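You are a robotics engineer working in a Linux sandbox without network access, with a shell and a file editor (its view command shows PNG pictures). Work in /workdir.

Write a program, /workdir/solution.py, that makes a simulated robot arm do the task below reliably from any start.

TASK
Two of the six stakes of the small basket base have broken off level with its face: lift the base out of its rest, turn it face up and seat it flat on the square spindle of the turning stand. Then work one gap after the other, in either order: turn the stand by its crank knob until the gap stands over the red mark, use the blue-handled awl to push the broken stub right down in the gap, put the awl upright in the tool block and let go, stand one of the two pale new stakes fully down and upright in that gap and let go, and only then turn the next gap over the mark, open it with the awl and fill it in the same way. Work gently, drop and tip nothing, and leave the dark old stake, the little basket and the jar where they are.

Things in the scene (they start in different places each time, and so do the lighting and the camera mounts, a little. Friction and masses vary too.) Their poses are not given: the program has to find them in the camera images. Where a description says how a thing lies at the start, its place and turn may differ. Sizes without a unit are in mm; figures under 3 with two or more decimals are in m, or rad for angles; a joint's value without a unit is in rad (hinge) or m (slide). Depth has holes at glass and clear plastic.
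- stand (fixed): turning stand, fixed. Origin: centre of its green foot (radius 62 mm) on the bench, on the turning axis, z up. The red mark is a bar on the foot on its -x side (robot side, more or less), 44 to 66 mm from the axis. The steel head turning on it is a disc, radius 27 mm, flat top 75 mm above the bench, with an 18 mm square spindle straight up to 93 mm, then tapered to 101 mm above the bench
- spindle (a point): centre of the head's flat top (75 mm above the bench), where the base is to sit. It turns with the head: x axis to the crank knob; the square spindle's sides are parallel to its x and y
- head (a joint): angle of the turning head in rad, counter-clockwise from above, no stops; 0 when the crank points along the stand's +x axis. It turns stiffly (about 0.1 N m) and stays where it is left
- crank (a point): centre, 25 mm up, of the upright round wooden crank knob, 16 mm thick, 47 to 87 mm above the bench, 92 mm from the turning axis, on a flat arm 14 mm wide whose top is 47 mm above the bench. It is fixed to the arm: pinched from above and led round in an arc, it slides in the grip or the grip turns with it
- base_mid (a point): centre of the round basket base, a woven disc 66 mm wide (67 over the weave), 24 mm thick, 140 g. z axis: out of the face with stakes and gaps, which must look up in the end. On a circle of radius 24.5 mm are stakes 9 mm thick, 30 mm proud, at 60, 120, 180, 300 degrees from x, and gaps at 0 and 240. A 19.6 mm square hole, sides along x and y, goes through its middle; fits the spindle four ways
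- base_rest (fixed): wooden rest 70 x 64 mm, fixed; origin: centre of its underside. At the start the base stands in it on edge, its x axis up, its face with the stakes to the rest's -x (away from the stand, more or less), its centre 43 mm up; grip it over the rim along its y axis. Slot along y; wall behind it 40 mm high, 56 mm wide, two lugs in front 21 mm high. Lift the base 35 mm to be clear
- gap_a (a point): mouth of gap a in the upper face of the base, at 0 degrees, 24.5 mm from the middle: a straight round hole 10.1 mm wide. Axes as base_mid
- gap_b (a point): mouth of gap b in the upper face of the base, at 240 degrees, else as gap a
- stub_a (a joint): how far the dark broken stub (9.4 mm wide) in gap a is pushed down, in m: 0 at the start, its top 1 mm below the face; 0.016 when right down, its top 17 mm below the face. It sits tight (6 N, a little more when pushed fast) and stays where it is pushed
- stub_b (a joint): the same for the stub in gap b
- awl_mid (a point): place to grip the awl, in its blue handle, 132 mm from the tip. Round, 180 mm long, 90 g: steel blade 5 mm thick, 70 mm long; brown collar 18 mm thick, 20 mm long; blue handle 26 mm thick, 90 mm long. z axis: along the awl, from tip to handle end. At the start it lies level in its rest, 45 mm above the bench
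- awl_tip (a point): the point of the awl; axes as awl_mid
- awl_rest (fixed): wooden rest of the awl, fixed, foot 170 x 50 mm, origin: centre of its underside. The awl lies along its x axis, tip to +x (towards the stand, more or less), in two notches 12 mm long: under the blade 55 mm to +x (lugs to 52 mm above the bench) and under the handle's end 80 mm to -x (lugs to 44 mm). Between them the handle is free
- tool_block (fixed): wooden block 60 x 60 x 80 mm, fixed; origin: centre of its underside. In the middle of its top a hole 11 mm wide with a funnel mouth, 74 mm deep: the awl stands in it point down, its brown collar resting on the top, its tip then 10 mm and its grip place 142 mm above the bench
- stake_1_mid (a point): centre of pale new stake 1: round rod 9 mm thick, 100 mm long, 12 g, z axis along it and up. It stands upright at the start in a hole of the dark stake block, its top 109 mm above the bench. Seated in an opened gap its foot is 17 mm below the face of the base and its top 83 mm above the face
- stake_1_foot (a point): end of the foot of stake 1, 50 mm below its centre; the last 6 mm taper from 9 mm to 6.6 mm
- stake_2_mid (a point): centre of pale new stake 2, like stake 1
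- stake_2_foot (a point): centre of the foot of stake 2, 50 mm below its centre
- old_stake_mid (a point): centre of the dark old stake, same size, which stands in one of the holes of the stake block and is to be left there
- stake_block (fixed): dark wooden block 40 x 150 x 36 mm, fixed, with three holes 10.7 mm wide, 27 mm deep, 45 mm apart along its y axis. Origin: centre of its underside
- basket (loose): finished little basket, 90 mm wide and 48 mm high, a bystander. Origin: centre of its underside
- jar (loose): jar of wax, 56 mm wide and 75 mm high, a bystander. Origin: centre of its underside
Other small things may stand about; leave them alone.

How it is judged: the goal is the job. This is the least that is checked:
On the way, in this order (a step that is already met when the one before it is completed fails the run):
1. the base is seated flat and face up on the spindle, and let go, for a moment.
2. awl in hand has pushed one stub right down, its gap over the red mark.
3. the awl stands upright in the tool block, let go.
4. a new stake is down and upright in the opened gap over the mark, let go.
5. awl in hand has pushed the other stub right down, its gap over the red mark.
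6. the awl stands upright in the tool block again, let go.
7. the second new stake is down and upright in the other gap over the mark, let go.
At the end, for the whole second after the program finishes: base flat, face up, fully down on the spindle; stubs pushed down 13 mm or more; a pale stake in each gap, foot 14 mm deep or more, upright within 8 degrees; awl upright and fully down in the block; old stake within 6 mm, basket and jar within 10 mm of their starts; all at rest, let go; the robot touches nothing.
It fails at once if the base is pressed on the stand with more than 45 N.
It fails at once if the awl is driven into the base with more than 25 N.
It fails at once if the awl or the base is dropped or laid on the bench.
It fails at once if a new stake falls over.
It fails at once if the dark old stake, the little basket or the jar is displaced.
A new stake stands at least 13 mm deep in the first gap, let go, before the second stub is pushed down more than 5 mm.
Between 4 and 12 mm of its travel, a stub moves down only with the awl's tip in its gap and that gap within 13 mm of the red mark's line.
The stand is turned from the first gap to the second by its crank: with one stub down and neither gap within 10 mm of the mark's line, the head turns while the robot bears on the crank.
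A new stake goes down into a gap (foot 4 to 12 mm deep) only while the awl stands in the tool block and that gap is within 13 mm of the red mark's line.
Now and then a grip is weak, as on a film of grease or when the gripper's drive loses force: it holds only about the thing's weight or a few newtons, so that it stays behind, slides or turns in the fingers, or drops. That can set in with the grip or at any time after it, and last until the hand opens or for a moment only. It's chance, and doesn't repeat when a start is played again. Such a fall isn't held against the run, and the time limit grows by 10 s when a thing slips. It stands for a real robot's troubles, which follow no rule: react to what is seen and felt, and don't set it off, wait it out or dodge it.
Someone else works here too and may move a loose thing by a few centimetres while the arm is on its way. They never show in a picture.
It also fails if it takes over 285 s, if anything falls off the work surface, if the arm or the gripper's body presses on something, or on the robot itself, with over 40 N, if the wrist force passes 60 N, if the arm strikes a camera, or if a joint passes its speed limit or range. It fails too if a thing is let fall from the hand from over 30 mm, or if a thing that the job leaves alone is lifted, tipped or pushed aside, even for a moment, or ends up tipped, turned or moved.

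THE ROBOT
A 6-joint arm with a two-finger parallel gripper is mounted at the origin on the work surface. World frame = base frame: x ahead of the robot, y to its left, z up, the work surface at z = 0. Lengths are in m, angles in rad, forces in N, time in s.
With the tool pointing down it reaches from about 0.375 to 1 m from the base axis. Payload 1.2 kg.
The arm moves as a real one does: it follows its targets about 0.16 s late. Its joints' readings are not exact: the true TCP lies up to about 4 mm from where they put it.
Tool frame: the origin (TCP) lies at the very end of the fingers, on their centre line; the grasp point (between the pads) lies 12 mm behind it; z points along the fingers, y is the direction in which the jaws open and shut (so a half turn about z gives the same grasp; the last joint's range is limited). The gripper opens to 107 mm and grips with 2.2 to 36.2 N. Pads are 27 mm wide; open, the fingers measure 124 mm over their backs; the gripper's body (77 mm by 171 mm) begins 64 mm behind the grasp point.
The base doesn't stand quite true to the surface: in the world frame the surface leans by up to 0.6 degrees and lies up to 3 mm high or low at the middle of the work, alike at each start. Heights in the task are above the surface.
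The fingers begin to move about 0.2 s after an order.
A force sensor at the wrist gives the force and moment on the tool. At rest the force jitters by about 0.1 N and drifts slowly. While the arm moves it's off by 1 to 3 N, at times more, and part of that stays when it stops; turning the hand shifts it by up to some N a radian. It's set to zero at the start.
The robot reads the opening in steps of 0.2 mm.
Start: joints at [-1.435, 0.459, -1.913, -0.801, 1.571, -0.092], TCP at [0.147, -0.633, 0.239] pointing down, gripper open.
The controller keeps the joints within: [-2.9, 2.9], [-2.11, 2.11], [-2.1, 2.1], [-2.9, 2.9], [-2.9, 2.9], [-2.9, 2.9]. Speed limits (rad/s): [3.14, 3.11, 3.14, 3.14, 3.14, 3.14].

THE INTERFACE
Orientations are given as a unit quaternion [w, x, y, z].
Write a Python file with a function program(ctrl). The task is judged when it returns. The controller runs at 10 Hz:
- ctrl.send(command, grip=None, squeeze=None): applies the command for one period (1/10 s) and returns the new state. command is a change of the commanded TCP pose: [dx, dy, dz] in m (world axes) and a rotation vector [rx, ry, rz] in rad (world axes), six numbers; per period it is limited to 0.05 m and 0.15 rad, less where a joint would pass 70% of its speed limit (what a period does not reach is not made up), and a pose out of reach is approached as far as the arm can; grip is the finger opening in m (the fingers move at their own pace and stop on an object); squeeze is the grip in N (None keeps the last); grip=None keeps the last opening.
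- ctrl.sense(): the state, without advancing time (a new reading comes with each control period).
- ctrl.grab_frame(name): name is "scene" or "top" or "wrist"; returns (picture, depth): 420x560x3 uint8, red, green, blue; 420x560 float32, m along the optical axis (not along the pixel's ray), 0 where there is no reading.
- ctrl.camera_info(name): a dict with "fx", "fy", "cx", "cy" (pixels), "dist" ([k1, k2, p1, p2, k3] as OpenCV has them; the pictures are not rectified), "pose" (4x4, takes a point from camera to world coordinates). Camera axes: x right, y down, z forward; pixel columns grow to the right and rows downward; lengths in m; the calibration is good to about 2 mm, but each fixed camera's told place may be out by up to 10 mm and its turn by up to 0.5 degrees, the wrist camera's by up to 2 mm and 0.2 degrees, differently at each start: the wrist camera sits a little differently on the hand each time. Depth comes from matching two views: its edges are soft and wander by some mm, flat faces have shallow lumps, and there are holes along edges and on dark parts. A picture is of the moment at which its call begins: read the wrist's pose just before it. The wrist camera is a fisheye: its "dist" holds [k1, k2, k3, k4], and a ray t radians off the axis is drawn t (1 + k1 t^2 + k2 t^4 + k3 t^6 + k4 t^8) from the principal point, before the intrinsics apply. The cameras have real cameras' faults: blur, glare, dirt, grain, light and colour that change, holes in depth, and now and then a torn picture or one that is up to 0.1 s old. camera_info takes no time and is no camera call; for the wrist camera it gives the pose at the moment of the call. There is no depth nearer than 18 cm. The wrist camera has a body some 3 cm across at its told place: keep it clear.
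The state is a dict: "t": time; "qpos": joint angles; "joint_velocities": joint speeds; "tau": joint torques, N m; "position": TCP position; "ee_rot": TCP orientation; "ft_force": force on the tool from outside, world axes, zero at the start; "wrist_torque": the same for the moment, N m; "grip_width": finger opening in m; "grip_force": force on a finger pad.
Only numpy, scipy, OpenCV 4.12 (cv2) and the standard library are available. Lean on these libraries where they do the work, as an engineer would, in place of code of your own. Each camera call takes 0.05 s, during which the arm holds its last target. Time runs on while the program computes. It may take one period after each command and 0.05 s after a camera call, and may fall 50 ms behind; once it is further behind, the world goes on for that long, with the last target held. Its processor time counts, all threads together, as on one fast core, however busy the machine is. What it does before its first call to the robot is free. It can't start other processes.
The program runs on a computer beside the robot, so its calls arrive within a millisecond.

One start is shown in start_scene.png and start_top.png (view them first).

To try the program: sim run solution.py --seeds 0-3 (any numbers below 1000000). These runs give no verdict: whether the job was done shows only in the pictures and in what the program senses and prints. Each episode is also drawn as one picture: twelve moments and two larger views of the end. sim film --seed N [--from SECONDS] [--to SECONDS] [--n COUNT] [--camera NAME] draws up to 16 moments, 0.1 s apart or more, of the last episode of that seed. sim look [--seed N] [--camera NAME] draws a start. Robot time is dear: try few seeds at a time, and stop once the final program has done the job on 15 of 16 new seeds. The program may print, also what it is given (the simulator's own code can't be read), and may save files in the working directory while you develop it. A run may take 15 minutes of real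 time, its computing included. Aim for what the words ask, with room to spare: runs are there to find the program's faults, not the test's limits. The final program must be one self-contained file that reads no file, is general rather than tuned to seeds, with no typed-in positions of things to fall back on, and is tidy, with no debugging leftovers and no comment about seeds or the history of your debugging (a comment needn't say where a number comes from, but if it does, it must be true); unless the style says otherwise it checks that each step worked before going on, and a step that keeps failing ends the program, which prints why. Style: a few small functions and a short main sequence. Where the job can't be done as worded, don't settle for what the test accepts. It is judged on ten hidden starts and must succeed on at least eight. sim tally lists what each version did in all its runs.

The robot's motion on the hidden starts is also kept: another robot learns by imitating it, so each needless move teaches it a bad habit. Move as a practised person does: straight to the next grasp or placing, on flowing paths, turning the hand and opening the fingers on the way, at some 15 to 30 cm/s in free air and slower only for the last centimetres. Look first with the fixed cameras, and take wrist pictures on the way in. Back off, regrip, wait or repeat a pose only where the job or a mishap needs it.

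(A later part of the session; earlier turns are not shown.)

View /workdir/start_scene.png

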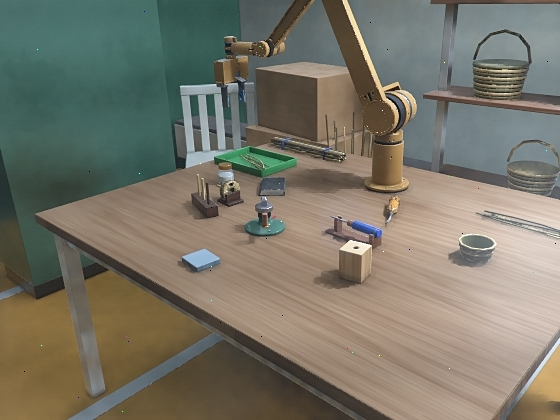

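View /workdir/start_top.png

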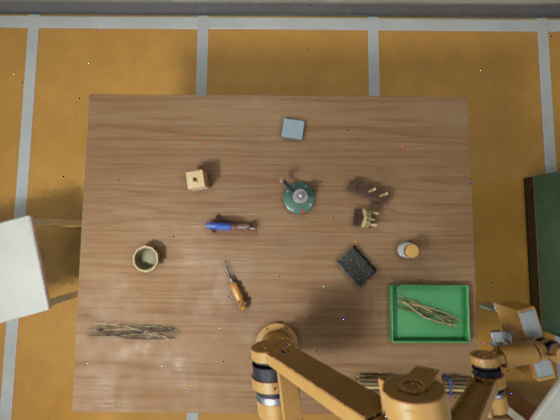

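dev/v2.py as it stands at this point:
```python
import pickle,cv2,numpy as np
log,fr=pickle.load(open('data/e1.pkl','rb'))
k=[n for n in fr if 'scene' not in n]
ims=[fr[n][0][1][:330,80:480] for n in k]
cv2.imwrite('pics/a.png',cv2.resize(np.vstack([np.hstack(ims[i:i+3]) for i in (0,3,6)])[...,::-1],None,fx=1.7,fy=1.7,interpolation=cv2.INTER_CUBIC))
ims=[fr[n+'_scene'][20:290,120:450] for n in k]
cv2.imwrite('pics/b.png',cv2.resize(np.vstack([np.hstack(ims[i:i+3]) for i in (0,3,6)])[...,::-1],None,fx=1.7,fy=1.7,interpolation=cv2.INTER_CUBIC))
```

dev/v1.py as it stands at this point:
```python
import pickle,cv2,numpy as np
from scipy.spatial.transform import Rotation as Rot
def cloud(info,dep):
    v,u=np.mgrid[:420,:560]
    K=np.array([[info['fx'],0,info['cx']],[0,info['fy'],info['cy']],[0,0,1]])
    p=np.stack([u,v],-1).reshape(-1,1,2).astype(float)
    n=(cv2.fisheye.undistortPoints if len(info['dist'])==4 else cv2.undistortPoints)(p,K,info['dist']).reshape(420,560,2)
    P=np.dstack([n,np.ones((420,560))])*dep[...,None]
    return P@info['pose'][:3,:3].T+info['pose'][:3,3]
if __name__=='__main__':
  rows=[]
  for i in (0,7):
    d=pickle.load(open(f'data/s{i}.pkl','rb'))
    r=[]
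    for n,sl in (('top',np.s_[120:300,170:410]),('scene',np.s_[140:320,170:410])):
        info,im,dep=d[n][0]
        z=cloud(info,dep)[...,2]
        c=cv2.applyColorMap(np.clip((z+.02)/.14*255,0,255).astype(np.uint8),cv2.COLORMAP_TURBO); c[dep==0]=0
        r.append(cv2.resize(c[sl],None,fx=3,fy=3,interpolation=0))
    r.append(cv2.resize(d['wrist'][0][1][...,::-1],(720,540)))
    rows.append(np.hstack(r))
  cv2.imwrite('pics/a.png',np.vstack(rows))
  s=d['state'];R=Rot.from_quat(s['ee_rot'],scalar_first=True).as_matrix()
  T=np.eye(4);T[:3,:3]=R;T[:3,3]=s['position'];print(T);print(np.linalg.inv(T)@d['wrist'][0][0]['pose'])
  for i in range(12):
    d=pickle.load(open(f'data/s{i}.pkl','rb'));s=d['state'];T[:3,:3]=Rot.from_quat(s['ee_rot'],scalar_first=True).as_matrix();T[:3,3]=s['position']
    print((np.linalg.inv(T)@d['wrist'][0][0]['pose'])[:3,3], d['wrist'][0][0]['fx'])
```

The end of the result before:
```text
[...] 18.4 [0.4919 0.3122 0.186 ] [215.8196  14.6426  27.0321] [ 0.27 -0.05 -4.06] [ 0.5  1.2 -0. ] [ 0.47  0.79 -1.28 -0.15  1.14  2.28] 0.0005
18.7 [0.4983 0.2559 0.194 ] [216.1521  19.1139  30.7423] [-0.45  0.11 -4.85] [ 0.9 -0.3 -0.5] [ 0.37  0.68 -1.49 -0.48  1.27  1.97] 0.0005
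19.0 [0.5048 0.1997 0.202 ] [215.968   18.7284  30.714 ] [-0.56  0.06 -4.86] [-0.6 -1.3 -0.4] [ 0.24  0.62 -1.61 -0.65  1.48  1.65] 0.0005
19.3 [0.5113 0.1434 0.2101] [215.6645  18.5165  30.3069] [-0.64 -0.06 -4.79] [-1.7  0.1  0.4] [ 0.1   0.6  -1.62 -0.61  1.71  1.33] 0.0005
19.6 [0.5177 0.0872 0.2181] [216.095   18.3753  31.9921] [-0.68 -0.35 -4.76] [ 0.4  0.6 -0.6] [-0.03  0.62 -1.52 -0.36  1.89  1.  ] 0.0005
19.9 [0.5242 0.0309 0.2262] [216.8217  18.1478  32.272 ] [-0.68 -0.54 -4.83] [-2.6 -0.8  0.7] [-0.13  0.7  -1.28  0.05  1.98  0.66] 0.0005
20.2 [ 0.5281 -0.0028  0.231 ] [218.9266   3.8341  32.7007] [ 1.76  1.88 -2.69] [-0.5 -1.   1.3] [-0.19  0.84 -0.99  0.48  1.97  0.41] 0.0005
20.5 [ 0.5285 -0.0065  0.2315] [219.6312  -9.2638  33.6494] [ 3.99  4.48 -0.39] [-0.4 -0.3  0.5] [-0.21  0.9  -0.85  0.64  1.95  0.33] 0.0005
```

```bash
cd /workdir; cat > dev/ik.py <<'E'
import numpy as np
from scipy.spatial.transform import Rotation as Rot
D=np.radians
def rot(y,t,r=0): return Rot.from_euler('ZYX',[y,-t,np.pi+r]).as_matrix()
def ik(p,R):
    w=p-.2178*R[:,2]; q1=np.arctan2(w[1],w[0])-np.arcsin(.06/np.hypot(w[0],w[1]))
    M=Rot.from_euler('z',-q1).as_matrix()@R@np.diag([1,-1,-1])
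    b,c,d=Rot.from_matrix(M).as_euler('YXZ')
    r=np.sqrt(w[0]**2+w[1]**2-.0036)-.1538*np.cos(b); z=w[2]-.2636+.1538*np.sin(b)
    e=np.arccos(np.clip((r*r+z*z-.5184**2-.3792**2)/(2*.5184*.3792),-1,1))
    q2=np.arctan2(r,z)-np.arctan2(.3792*np.sin(e),.5184+.3792*np.cos(e))
    return np.array([q1,q2,-e,b+np.pi/2-q2-e,c+np.pi/2,-d])
if __name__=='__main__':
  np.set_printoptions(precision=2,suppress=True,linewidth=200)
  print(ik(np.array([.4621,-.3226,.0782]),rot(D(-85),D(-35))))
  B=[(.46,-.298,95),(.489,-.193,95),(.472,-.18,105),(.577,-.303,70),(.475,-.363,80),(.423,-.196,100),(.595,-.352,100),(.571,-.211,75),(.484,-.234,75),(.469,-.349,105),(.4,-.174,85),(.481,-.391,110),(.39,-.17,70)]
  for x,y,a in B:
    o=[]
    for rho in (0,15,30,45):
        ok=[]
        for t in range(0,91,5):
            R=Rot.from_rotvec(D(rho)*np.array([np.cos(D(a)),np.sin(D(a)),0])).as_matrix()@rot(D(a),D(t))
            q=ik(np.array([x,y,.043])+.012*R[:,2],R)
            if q[2]>-2.07: ok.append(t)
        o.append((ok[0],ok[-1]) if ok else None)
    print(x,y,a,o,q)
  for z in (.065,.087,.16,.22):
   print('z',z)
   for r in (.42,.46,.5,.54,.58,.62):
    o=[]
    for a in range(-180,180,30):
        ok=[t for t in range(0,91,2) if ik(np.array([r,0,z])+.012*rot(D(a),D(-t))[:,2],rot(D(a),D(-t)))[2]>-2.07]
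        o.append('%4d:%2s'%(a,ok[0] if ok else '--'))
    print(r,*o)
E
python3 dev/ik.py
```

```bash
cd /workdir; cat > dev/v2.py <<'E'
import pickle,cv2,numpy as np
log,fr=pickle.load(open('data/e1.pkl','rb'))
def c(n,x,y,r=50): return cv2.resize(fr[n][0][1][y-r:y+r,x-r:x+r],(640,640),interpolation=cv2.INTER_CUBIC)
ims=[c('base_near',268,260,40),c('stand_v',235,225),c('stand_v',385,268,40),c('awl',325,125),c('awl',430,240,70),c('stakes',375,220,55)]
cv2.imwrite('pics/a.png',np.vstack([np.hstack(ims[:3]),np.hstack(ims[3:])])[...,::-1])
E
python3 dev/v2.py
```

View /workdir/pics/a.png

```text
[-0.85  0.69 -1.94 -0.55  1.92  0.54]
0.46 -0.298 95 [(30, 90), (15, 90), (0, 90), (0, 90)] [-0.9   1.1  -1.39  0.65  2.16 -2.36]
0.489 -0.193 95 [(45, 90), (30, 90), (0, 90), (0, 90)] [-0.76  1.05 -1.56  0.53  2.3  -2.36]
0.472 -0.18 105 [(45, 90), (35, 90), (10, 90), (0, 90)] [-0.72  1.05 -1.55  0.54  2.16 -2.36]
0.577 -0.303 70 [(0, 90), (0, 90), (0, 90), (0, 90)] [-0.86  1.12 -1.34  0.69  2.63 -2.36]
0.475 -0.363 80 [(20, 90), (0, 90), (0, 90), (0, 90)] [-0.99  1.13 -1.31  0.7   2.32 -2.36]
0.423 -0.196 100 [(55, 90), (45, 90), (30, 90), (5, 90)] [-0.81  1.01 -1.68  0.45  2.15 -2.36]
0.595 -0.352 100 [(0, 90), (0, 90), (0, 90), (0, 90)] [-0.79  1.35 -0.73  1.07  2.17 -2.36]
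0.571 -0.211 75 [(35, 90), (0, 90), (0, 90), (0, 90)] [-0.76  1.06 -1.51  0.57  2.64 -2.36]
0.484 -0.234 75 [(60, 90), (35, 90), (0, 90), (0, 90)] [-0.89  1.02 -1.67  0.46  2.52 -2.36]
0.469 -0.349 105 [(15, 90), (5, 90), (0, 90), (0, 90)] [-0.89  1.18 -1.15  0.81  1.99 -2.36]
0.4 -0.174 85 [(75, 90), (70, 90), (55, 90), (10, 90)] [-0.89  0.96 -1.89  0.29  2.34 -2.36]
0.481 -0.391 110 [(5, 90), (0, 90), (0, 90), (0, 90)] [-0.89  1.27 -0.93  0.94  1.9  -2.36]
0.39 -0.17 70 [(90, 90), (90, 90), (90, 90), (80, 90)] [-0.97  0.94 -2.04  0.17  2.52 -2.36]
z 0.065
0.42 -180:-- -150:-- -120:--  -90:--  -60:70  -30:54    0:50   30:56   60:72   90:--  120:88  150:--
0.46 -180:-- -150:-- -120:--  -90:86  -60:60  -30:44    0:40   30:46   60:64   90:88  120:86  150:--
0.5 -180:-- -150:90 -120:--  -90:80  -60:50  -30:36    0:32   30:36   60:52   90:84  120:84  150:88
0.54 -180:90 -150:84 -120:90  -90:72  -60:38  -30:26    0:22   30:26   60:40   90:78  120:80  150:84
0.58 -180:82 -150:80 -120:88  -90:60  -60:24  -30:16    0:14   30:16   60:24   90:68  120:76  150:78
0.62 -180:74 -150:72 -120:82  -90:32  -60: 6  -30: 4    0: 4   30: 4   60: 6   90:34  120:68  150:70
z 0.087
0.42 -180:-- -150:-- -120:--  -90:--  -60:70  -30:54    0:50   30:54   60:72   90:--  120:90  150:--
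0.46 -180:-- -150:-- -120:--  -90:86  -60:60  -30:44    0:40   30:46   60:64   90:88  120:88  150:--
0.5 -180:-- -150:-- -120:--  -90:80  -60:48  -30:34    0:32   30:36   60:52   90:84  120:86  150:--
0.54 -180:-- -150:88 -120:90  -90:72  -60:36  -30:24    0:22   30:26   60:40   90:78  120:82  150:86
0.58 -180:86 -150:82 -120:88  -90:60  -60:22  -30:14    0:14   30:16   60:24   90:70  120:76  150:80
0.62 -180:78 -150:76 -120:84  -90:30  -60: 6  -30: 4    0: 4   30: 4   60: 6   90:34  120:70  150:72
z 0.16
0.42 -180:-- -150:-- -120:--  -90:--  -60:66  -30:50    0:46   30:50   60:70   90:--  120:--  150:--
0.46 -180:-- -150:-- -120:--  -90:84  -60:56  -30:40    0:36   30:40   60:60   90:88  120:--  150:--
0.5 -180:-- -150:-- -120:--  -90:78  -60:44  -30:30    0:28   30:32   60:48   90:84  120:88  150:--
0.54 -180:-- -150:-- -120:90  -90:70  -60:32  -30:20    0:18   30:22   60:34   90:78  120:86  150:--
0.58 -180:-- -150:90 -120:90  -90:56  -60:18  -30:12    0:10   30:12   60:18   90:68  120:82  150:88
0.62 -180: 0 -150: 0 -120: 0  -90: 0  -60: 0  -30: 0    0: 0   30: 0   60: 0   90: 0  120: 0  150: 0
z 0.22
0.42 -180:-- -150:-- -120:--  -90:90  -60:60  -30:44    0:40   30:44   60:66   90:90  120:--  150:--
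0.46 -180:-- -150:-- -120:--  -90:82  -60:48  -30:34    0:30   30:36   60:54   90:86  120:--  150:--
0.5 -180:-- -150:-- -120:--  -90:74  -60:38  -30:24    0:22   30:26   60:42   90:82  120:90  150:--
0.54 -180:-- -150:-- -120:90  -90:64  -60:24  -30:16    0:14   30:16   60:26   90:76  120:88  150:--
0.58 -180:-- -150:-- -120:90  -90:46  -60:10  -30: 6    0: 6   30: 6   60:10   90:62  120:84  150:--
0.62 -180: 0 -150: 0 -120: 0  -90: 0  -60: 0  -30: 0    0: 0   30: 0   60: 0   90: 0  120: 0  150: 0
```

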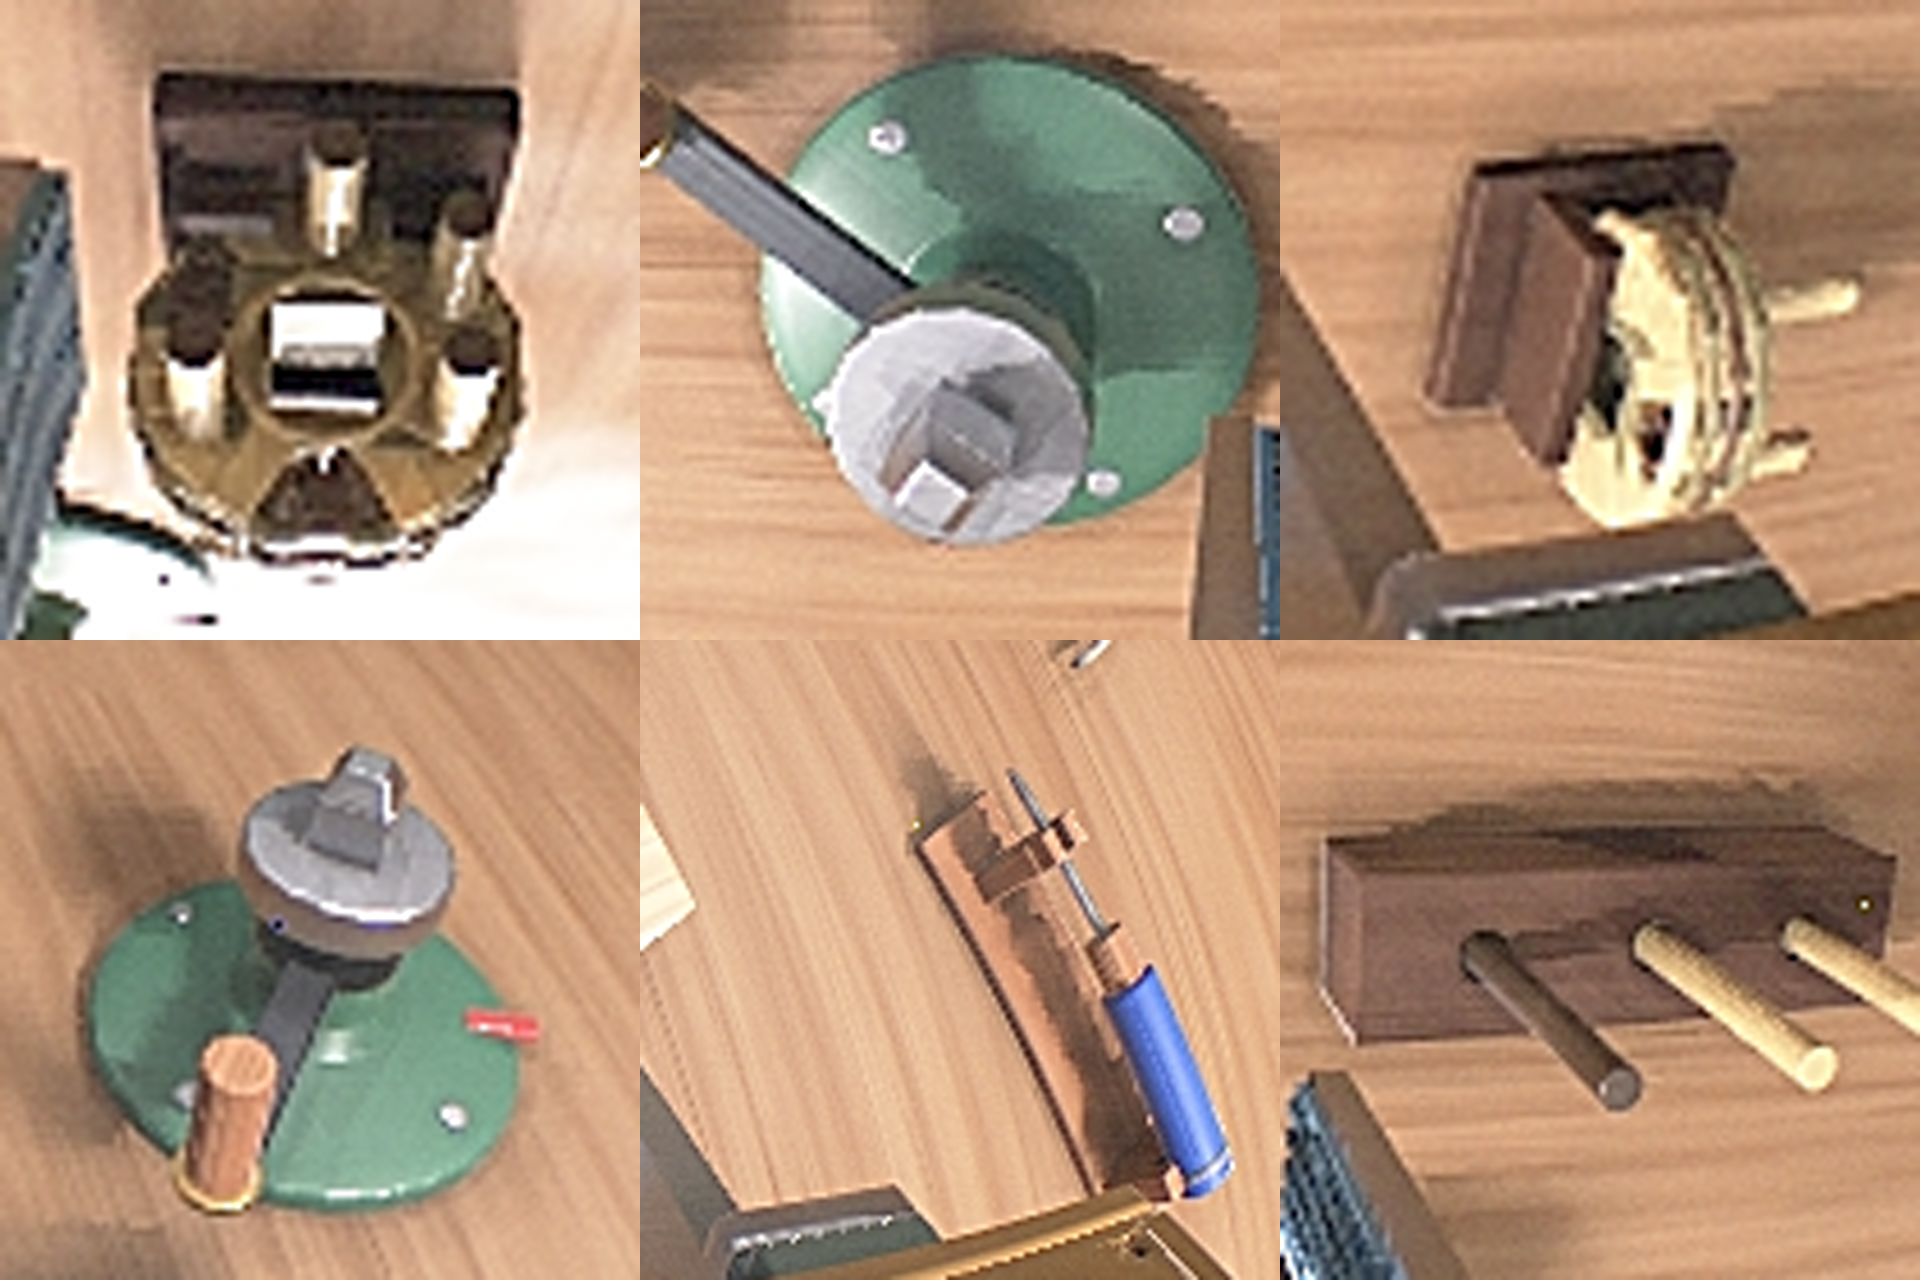

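```bash
cd /workdir; cat > dev/p2.py <<'E'
import numpy as np, pickle
from scipy.spatial.transform import Rotation as Rot
np.set_printoptions(precision=3,suppress=True,linewidth=200)
def fk(q):
    e=-q[2]; b=q[1]+e+q[3]-np.pi/2
    R1=Rot.from_euler('z',q[0]); R=R1*Rot.from_euler('YXZ',[b,q[4]-np.pi/2,-q[5]])*Rot.from_euler('x',np.pi)
    r=.5184*np.sin(q[1])+.3792*np.sin(q[1]+e)+.1538*np.cos(b); z=.2636+.5184*np.cos(q[1])+.3792*np.cos(q[1]+e)-.1538*np.sin(b)
    return R1.apply([r,.06,z])+R.apply([0,0,.2178]),R
def program(c):
    s=c.sense(); q0=s['qpos']; p,R=fk(q0); out={}
    def run(qa,qb,n):
        nonlocal p,R
        u=np.convolve(np.r_[np.zeros(5),np.linspace(0,1,n),np.ones(12)],np.ones(6)/6,'valid')
        for k in u:
            q=qa+(qb-qa)*k; p2,R2=fk(q); d=np.r_[p2-p,(R2*R.inv()).as_rotvec()]; s=c.send(d); p,R=p2,R2
            print(round(s['t'],1),q,s['qpos'],s['position'],np.linalg.norm(d[3:]).round(3),s['ft_force'].round(1))
    q1=np.array([-.7,.75,-1.35,2.61,-1.57,.3])
    run(q0,q1,34); out['a']=[(c.camera_info(n),)+tuple(c.grab_frame(n)) for n in('top','scene','wrist')]+[c.sense()]
    q2=np.array([-.1,.8,-1.5,2.41,-1.57,0])
    run(q1,q2,14); out['b']=[(c.camera_info(n),)+tuple(c.grab_frame(n)) for n in('top','scene','wrist')]+[c.sense()]
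    pickle.dump(out,open('/workdir/data/e2.pkl','wb'))
E
sim run dev/p2.py --seeds 0
```

```text
seed 0: ran (8.8 s)
  peaks (forces smoothed over 0.04 s; joint_speed as a share of its limit): {'wrist_N': 0.4, 'joint_speed': 0.4}
  printed:
    0.1 [-1.435  0.459 -1.913 -0.8    1.571 -0.092] [-1.435  0.459 -1.913 -0.8    1.571 -0.092] [ 0.147 -0.633  0.238] 0.0 [-0.  -0.2  0.1]
    0.2 [-1.432  0.46  -1.91  -0.783  1.555 -0.09 ] [-1.435  0.459 -1.913 -0.799  1.569 -0.092] [ 0.146 -0.633  0.238] 0.023 [-0.5  0.2 -0. ]
    0.3 [-1.424  0.463 -1.904 -0.748  1.523 -0.086] [-1.433  0.459 -1.911 -0.787  1.558 -0.091] [ 0.145 -0.631  0.237] 0.045 [-0.4  0.   0.5]
    0.4 [-1.413  0.467 -1.896 -0.697  1.476 -0.081] [-1.428  0.46  -1.906 -0.76   1.533 -0.088] [ 0.143 -0.628  0.234] 0.068 [-0.7  0.   0.9]
    0.5 [-1.398  0.473 -1.884 -0.628  1.412 -0.073] [-1.418  0.464 -1.899 -0.717  1.494 -0.083] [ 0.139 -0.621  0.229] 0.091 [-0.2 -0.1  0.7]
    0.6 [-1.38   0.481 -1.87  -0.542  1.333 -0.063] [-1.405  0.469 -1.889 -0.657  1.438 -0.076] [ 0.134 -0.613  0.223] 0.114 [-1.  -0.4  0.3]
    0.7 [-1.357  0.489 -1.853 -0.438  1.238 -0.051] [-1.388  0.476 -1.876 -0.579  1.367 -0.067] [ 0.127 -0.601  0.218] 0.137 [-1.2 -0.3  0.4]
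    0.8 [-1.335  0.498 -1.836 -0.335  1.143 -0.039] [-1.368  0.484 -1.861 -0.487  1.282 -0.057] [ 0.119 -0.589  0.214] 0.138 [-0.8  0.2 -0.5]
    0.9 [-1.313  0.507 -1.819 -0.232  1.047 -0.027] [-1.347  0.492 -1.845 -0.387  1.19  -0.045] [ 0.11  -0.576  0.213] 0.139 [-0.8 -0.8 -0.2]
    1.0 [-1.291  0.516 -1.802 -0.128  0.952 -0.015] [-1.324  0.501 -1.828 -0.284  1.096 -0.033] [ 0.101 -0.565  0.215] 0.139 [ 0.1  0.2 -0.7]
    1.1 [-1.268  0.525 -1.785 -0.025  0.857 -0.003] [-1.302  0.51  -1.811 -0.181  1.001 -0.022] [ 0.094 -0.557  0.22 ] 0.14 [-0.1 -0.1 -0.2]
    1.2 [-1.246  0.534 -1.768  0.078  0.762  0.009] [-1.28   0.519 -1.794 -0.078  0.906 -0.01 ] [ 0.087 -0.55   0.228] 0.141 [ 0.7  1.  -0.3]
    1.3 [-1.224  0.542 -1.751  0.182  0.667  0.021] [-1.257  0.528 -1.777  0.025  0.81   0.002] [ 0.082 -0.547  0.237] 0.141 [-1.5 -0.3 -0. ]
    1.4 [-1.201  0.551 -1.734  0.285  0.571  0.032] [-1.235  0.536 -1.76   0.128  0.715  0.014] [ 0.08  -0.546  0.248] 0.142 [-0.4  1.4 -0.2]
    1.5 [-1.179  0.56  -1.717  0.388  0.476  0.044] [-1.213  0.545 -1.743  0.231  0.62   0.025] [ 0.08  -0.548  0.259] 0.143 [-0.2  1.   0.4]
    1.6 [-1.157  0.569 -1.7    0.492  0.381  0.056] [-1.191  0.554 -1.726  0.334  0.525  0.037] [ 0.082 -0.553  0.27 ] 0.143 [-0.6  1.   0.8]
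    1.7 [-1.135  0.578 -1.683  0.595  0.286  0.068] [-1.168  0.563 -1.709  0.437  0.43   0.049] [ 0.088 -0.559  0.28 ] 0.143 [-0.6 -0.   0.5]
    1.8 [-1.112  0.587 -1.666  0.698  0.191  0.08 ] [-1.146  0.572 -1.692  0.54   0.334  0.06 ] [ 0.096 -0.566  0.289] 0.144 [-1.5  0.5  0.4]
    1.9 [-1.09   0.595 -1.649  0.802  0.096  0.092] [-1.124  0.58  -1.675  0.642  0.239  0.071] [ 0.107 -0.575  0.296] 0.144 [-0.1 -0.4  0.9]
    2.0 [-1.068  0.604 -1.631  0.905  0.     0.104] [-1.102  0.588 -1.661  0.737  0.144  0.076] [ 0.122 -0.584  0.3  ] 0.144 [-0.6 -0.8  1.5]
    2.1 [-1.045  0.613 -1.614  1.008 -0.095  0.116] [-1.079  0.592 -1.654  0.815  0.049  0.069] [ 0.138 -0.592  0.303] 0.144 [-1.1 -0.5  1.9]
    2.2 [-1.023  0.622 -1.597  1.112 -0.19   0.128] [-1.057  0.602 -1.631  0.936 -0.046  0.093] [ 0.157 -0.599  0.304] 0.144 [-2.3 -1.2  1.5]
    2.3 [-1.001  0.631 -1.58   1.215 -0.285  0.139] [-1.035  0.615 -1.608  1.052 -0.142  0.116] [ 0.178 -0.604  0.3  ] 0.144 [-0.8  0.4  2.1]
    2.4 [-0.979  0.64  -1.563  1.318 -0.38   0.151] [-1.012  0.625 -1.589  1.16  -0.237  0.131] [ 0.2   -0.607  0.295] 0.143 [-0.7 -1.1  0.2]
    2.5 [-0.956  0.648 -1.546  1.422 -0.475  0.163] [-0.99   0.634 -1.572  1.265 -0.332  0.145] [ 0.224 -0.607  0.288] 0.143 [-1.5 -1.3  0.9]
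    2.6 [-0.934  0.657 -1.529  1.525 -0.571  0.175] [-0.968  0.643 -1.554  1.369 -0.427  0.157] [ 0.247 -0.603  0.279] 0.143 [-1.3 -2.4  1.1]
    2.7 [-0.912  0.666 -1.512  1.628 -0.666  0.187] [-0.946  0.652 -1.537  1.472 -0.523  0.169] [ 0.271 -0.595  0.269] 0.142 [-0.7 -0.3  0.1]
    2.8 [-0.889  0.675 -1.495  1.732 -0.761  0.199] [-0.923  0.66  -1.52   1.576 -0.618  0.181] [ 0.294 -0.584  0.257] 0.141 [ 0.7 -1.5 -0.5]
    2.9 [-0.867  0.684 -1.478  1.835 -0.856  0.211] [-0.901  0.669 -1.503  1.679 -0.713  0.193] [ 0.316 -0.568  0.246] 0.141 [ 0.2 -2.8  1.6]
    3.0 [-0.845  0.693 -1.461  1.938 -0.951  0.223] [-0.879  0.678 -1.486  1.782 -0.808  0.205] [ 0.337 -0.549  0.235] 0.14 [-1.5 -4.3  1.8]
    3.1 [-0.823  0.701 -1.444  2.042 -1.047  0.235] [-0.856  0.687 -1.469  1.885 -0.903  0.216] [ 0.357 -0.526  0.225] 0.139 [ 0.8 -0.3  1.6]
    3.2 [-0.8    0.71  -1.427  2.145 -1.142  0.246] [-0.834  0.696 -1.452  1.989 -0.998  0.228] [ 0.374 -0.499  0.217] 0.139 [-0.8 -3.   0.6]
    3.3 [-0.778  0.719 -1.41   2.248 -1.237  0.258] [-0.812  0.705 -1.435  2.092 -1.094  0.24 ] [ 0.39  -0.469  0.212] 0.138 [ 0.1 -3.   0.3]
    3.4 [-0.756  0.728 -1.393  2.352 -1.332  0.27 ] [-0.79   0.713 -1.418  2.195 -1.189  0.252] [ 0.403 -0.437  0.209] 0.137 [-1.  -3.3  1.3]
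    3.5 [-0.737  0.735 -1.378  2.438 -1.411  0.28 ] [-0.767  0.722 -1.401  2.297 -1.282  0.264] [ 0.415 -0.403  0.209] 0.114 [ 1.  -1.5 -0.9]
    3.6 [-0.722  0.741 -1.367  2.507 -1.475  0.288] [-0.747  0.73  -1.386  2.389 -1.366  0.274] [ 0.424 -0.371  0.213] 0.091 [-1.  -1.6 -1.3]
    3.7 [-0.711  0.746 -1.359  2.558 -1.522  0.294] [-0.731  0.737 -1.373  2.465 -1.437  0.283] [ 0.431 -0.345  0.218] 0.068 [-0.1 -2.7  0.8]
    3.8 [-0.704  0.749 -1.353  2.593 -1.554  0.298] [-0.718  0.742 -1.363  2.525 -1.492  0.29 ] [ 0.436 -0.323  0.224] 0.045 [ 0.6 -2.5  0.8]
    3.9 [-0.7   0.75 -1.35  2.61 -1.57  0.3 ] [-0.708  0.746 -1.356  2.569 -1.532  0.295] [ 0.439 -0.308  0.229] 0.023 [ 0.3 -2.6 -0.9]
    4.0 [-0.7   0.75 -1.35  2.61 -1.57  0.3 ] [-0.703  0.748 -1.352  2.595 -1.556  0.298] [ 0.441 -0.299  0.232] 0.0 [-0.7 -1.4 -0.1]
    4.1 [-0.7   0.75 -1.35  2.61 -1.57  0.3 ] [-0.701  0.749 -1.35   2.605 -1.566  0.299] [ 0.442 -0.296  0.233] 0.0 [ 0.1 -2.5 -0. ]
    4.2 [-0.7   0.75 -1.35  2.61 -1.57  0.3 ] [-0.701  0.749 -1.35   2.609 -1.569  0.3  ] [ 0.442 -0.295  0.233] 0.0 [ 0.  -2.3  0.2]
    4.3 [-0.7   0.75 -1.35  2.61 -1.57  0.3 ] [-0.701  0.75  -1.35   2.61  -1.57   0.3  ] [ 0.442 -0.294  0.234] 0.0 [ 0.  -2.2  0. ]
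    4.4 [-0.7   0.75 -1.35  2.61 -1.57  0.3 ] [-0.7   0.75 -1.35  2.61 -1.57  0.3 ] [ 0.442 -0.294  0.234] 0.0 [-0.3 -2.1  0. ]
    4.5 [-0.7   0.75 -1.35  2.61 -1.57  0.3 ] [-0.7   0.75 -1.35  2.61 -1.57  0.3 ] [ 0.442 -0.294  0.233] 0.0 [ 0.1 -2.2 -0.1]
    4.6 [-0.7   0.75 -1.35  2.61 -1.57  0.3 ] [-0.7   0.75 -1.35  2.61 -1.57  0.3 ] [ 0.442 -0.294  0.233] 0.0 [ 0.1 -2.1 -0.2]
    4.8 [-0.7   0.75 -1.35  2.61 -1.57  0.3 ] [-0.7   0.75 -1.35  2.61 -1.57  0.3 ] [ 0.442 -0.294  0.233] 0.0 [ 0.  -2.5 -0.2]
    5.0 [-0.692  0.751 -1.352  2.607 -1.57   0.296] [-0.7   0.75 -1.35  2.61 -1.57  0.3 ] [ 0.442 -0.294  0.233] 0.012 [-0.  -2.3 -0.1]
    5.0 [-0.677  0.752 -1.356  2.602 -1.57   0.288] [-0.695  0.75  -1.35   2.609 -1.57   0.297] [ 0.443 -0.292  0.233] 0.023 [-0.4 -2.8  0.1]
    5.2 [-0.654  0.754 -1.362  2.595 -1.57   0.277] [-0.683  0.751 -1.353  2.605 -1.57   0.291] [ 0.447 -0.286  0.231] 0.035 [-1.7 -3.  -0.9]
    5.2 [-0.623  0.756 -1.369  2.584 -1.57   0.262] [-0.663  0.753 -1.358  2.598 -1.57   0.281] [ 0.452 -0.277  0.228] 0.046 [-0.3 -4.3  0.6]
    5.3 [-0.585  0.76  -1.379  2.572 -1.57   0.242] [-0.636  0.755 -1.365  2.589 -1.57   0.268] [ 0.458 -0.264  0.225] 0.058 [ 0.2 -2.5  1.1]
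    5.5 [-0.538  0.763 -1.39   2.556 -1.57   0.219] [-0.601  0.758 -1.374  2.578 -1.57   0.25 ] [ 0.466 -0.247  0.22 ] 0.069 [-0.5 -2.7  0.5]
    5.5 [-0.492  0.767 -1.402  2.541 -1.57   0.196] [-0.559  0.762 -1.385  2.564 -1.57   0.23 ] [ 0.475 -0.227  0.214] 0.069 [ 0.1 -1.9  1.8]
    5.7 [-0.446  0.771 -1.413  2.525 -1.57   0.173] [-0.514  0.766 -1.396  2.549 -1.57   0.207] [ 0.483 -0.204  0.208] 0.069 [-0.6 -2.1  1. ]
    5.8 [-0.4    0.775 -1.425  2.51  -1.57   0.15 ] [-0.468  0.769 -1.407  2.534 -1.57   0.185] [ 0.49  -0.181  0.202] 0.069 [ 0.7 -3.2  0.7]
    5.8 [-0.354  0.779 -1.437  2.495 -1.57   0.127] [-0.422  0.773 -1.419  2.518 -1.57   0.162] [ 0.496 -0.157  0.196] 0.069 [ 0.7 -2.8 -0.3]
    6.0 [-0.308  0.783 -1.448  2.479 -1.57   0.104] [-0.376  0.777 -1.43   2.503 -1.57   0.139] [ 0.501 -0.133  0.19 ] 0.069 [ 2.1 -2.1  1.1]
    6.0 [-0.262  0.787 -1.46   2.464 -1.57   0.081] [-0.33   0.781 -1.442  2.487 -1.57   0.115] [ 0.505 -0.109  0.184] 0.069 [ 0.7 -2.   0.4]
    6.2 [-0.215  0.79  -1.471  2.448 -1.57   0.058] [-0.283  0.785 -1.453  2.472 -1.57   0.092] [ 0.507 -0.085  0.178] 0.069 [ 0.1 -1.7  0.8]
    6.2 [-0.177  0.794 -1.481  2.436 -1.57   0.038] [-0.238  0.789 -1.465  2.457 -1.57   0.07 ] [ 0.508 -0.062  0.172] 0.058 [-0.4 -2.3  0.4]
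    6.3 [-0.146  0.796 -1.488  2.425 -1.57   0.023] [-0.196  0.792 -1.475  2.443 -1.57   0.049] [ 0.508 -0.04   0.166] 0.046 [ 0.1 -1.9  0.9]
    6.5 [-0.123  0.798 -1.494  2.418 -1.57   0.012] [-0.162  0.795 -1.484  2.432 -1.57   0.032] [ 0.508 -0.022  0.162] 0.035 [ 0.6 -1.1 -0.4]
    6.5 [-0.108  0.799 -1.498  2.413 -1.57   0.004] [-0.135  0.797 -1.491  2.423 -1.57   0.019] [ 0.507 -0.008  0.159] 0.023 [-0.4 -2.4 -0.4]
    6.7 [-0.1   0.8  -1.5   2.41 -1.57  0.  ] [-0.116  0.799 -1.495  2.416 -1.57   0.009] [0.506 0.001 0.156] 0.012 [ 1.3 -1.7 -0.3]
    6.8 [-0.1   0.8  -1.5   2.41 -1.57  0.  ] [-0.106  0.799 -1.498  2.413 -1.57   0.003] [0.505 0.007 0.155] 0.0 [ 0.8 -1.5  0.3]
    6.8 [-0.1   0.8  -1.5   2.41 -1.57  0.  ] [-0.102  0.8   -1.499  2.411 -1.57   0.001] [0.505 0.009 0.154] 0.0 [ 1.1 -1.7  0.3]
    7.0 [-0.1   0.8  -1.5   2.41 -1.57  0.  ] [-0.101  0.8   -1.5    2.411 -1.57   0.   ] [0.505 0.009 0.154] 0.0 [ 0.6 -1.5  0.2]
    7.0 [-0.1   0.8  -1.5   2.41 -1.57  0.  ] [-0.101  0.8   -1.5    2.41  -1.57  -0.   ] [0.505 0.009 0.154] 0.0 [ 0.8 -1.8  0.2]
    7.2 [-0.1   0.8  -1.5   2.41 -1.57  0.  ] [-0.101  0.8   -1.5    2.41  -1.57  -0.   ] [0.505 0.009 0.154] 0.0 [ 0.6 -1.6 -0. ]
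    7.2 [-0.1   0.8  -1.5   2.41 -1.57  0.  ] [-0.101  0.8   -1.5    2.41  -1.57  -0.   ] [0.505 0.009 0.154] 0.0 [ 0.6 -1.6 -0.2]
    7.3 [-0.1   0.8  -1.5   2.41 -1.57  0.  ] [-0.1   0.8  -1.5   2.41 -1.57 -0.  ] [0.505 0.009 0.154] 0.0 [ 1.  -1.3  0.3]
seed 0 drawn, picture: /workdir/pics/film_14_0.png
1 run
```

```bash
cd /workdir; cat > dev/v3.py <<'E'
import pickle,cv2,numpy as np
from v1 import cloud
from scipy.spatial.transform import Rotation as Rot
o=pickle.load(open('data/e2.pkl','rb'))
row=[np.hstack([o[k][i][1] for i in range(3)])[...,::-1] for k in 'ab']
# arm-plane plots
pl=[]
for k in 'b':
  q=o[k][3]['qpos'];P=np.vstack([cloud(o[k][i][0],o[k][i][2])[o[k][i][2]>0] for i in (0,1)]);P=P@Rot.from_euler('z',q[0]).as_matrix()
  P=P[(P[:,2]>.13)&(P[:,0]>.3)&(P[:,0]<.9)&(abs(P[:,1])<.2)&(P[:,2]<.56)]
  for a,b,a0,b0 in ((0,2,.3,.13),(0,1,.3,-.2),(1,2,-.25,.13)):
    im=np.full((420,560,3),255,np.uint8)
    for g in np.arange(-.3,1,.05):
        cv2.line(im,(int((g-a0)*1000),0),(int((g-a0)*1000),420),(200,200,200));cv2.line(im,(0,int(420-(g-b0)*1000)),(560,int(420-(g-b0)*1000)),(200,200,200))
        cv2.putText(im,'%.2f'%g,(int((g-a0)*1000),415),0,.35,0);cv2.putText(im,'%.2f'%g,(0,int(420-(g-b0)*1000)),0,.35,0)
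    for p in P: cv2.circle(im,(int((p[a]-a0)*1000),int(420-(p[b]-b0)*1000)),1,(0,0,int(200)),-1)
    pl.append(im)
  print(.5184*np.sin(q[1])+.3792*np.sin(q[1]-q[2]),.2636+.5184*np.cos(q[1])+.3792*np.cos(q[1]-q[2]))
cv2.imwrite('pics/a.png',np.vstack(row+[np.hstack(pl)]))
E
python3 dev/v3.py
```

View /workdir/pics/a.png

View /workdir/pics/film_14_0.png

```text
0.6546852721811403 0.3722039025892902
```

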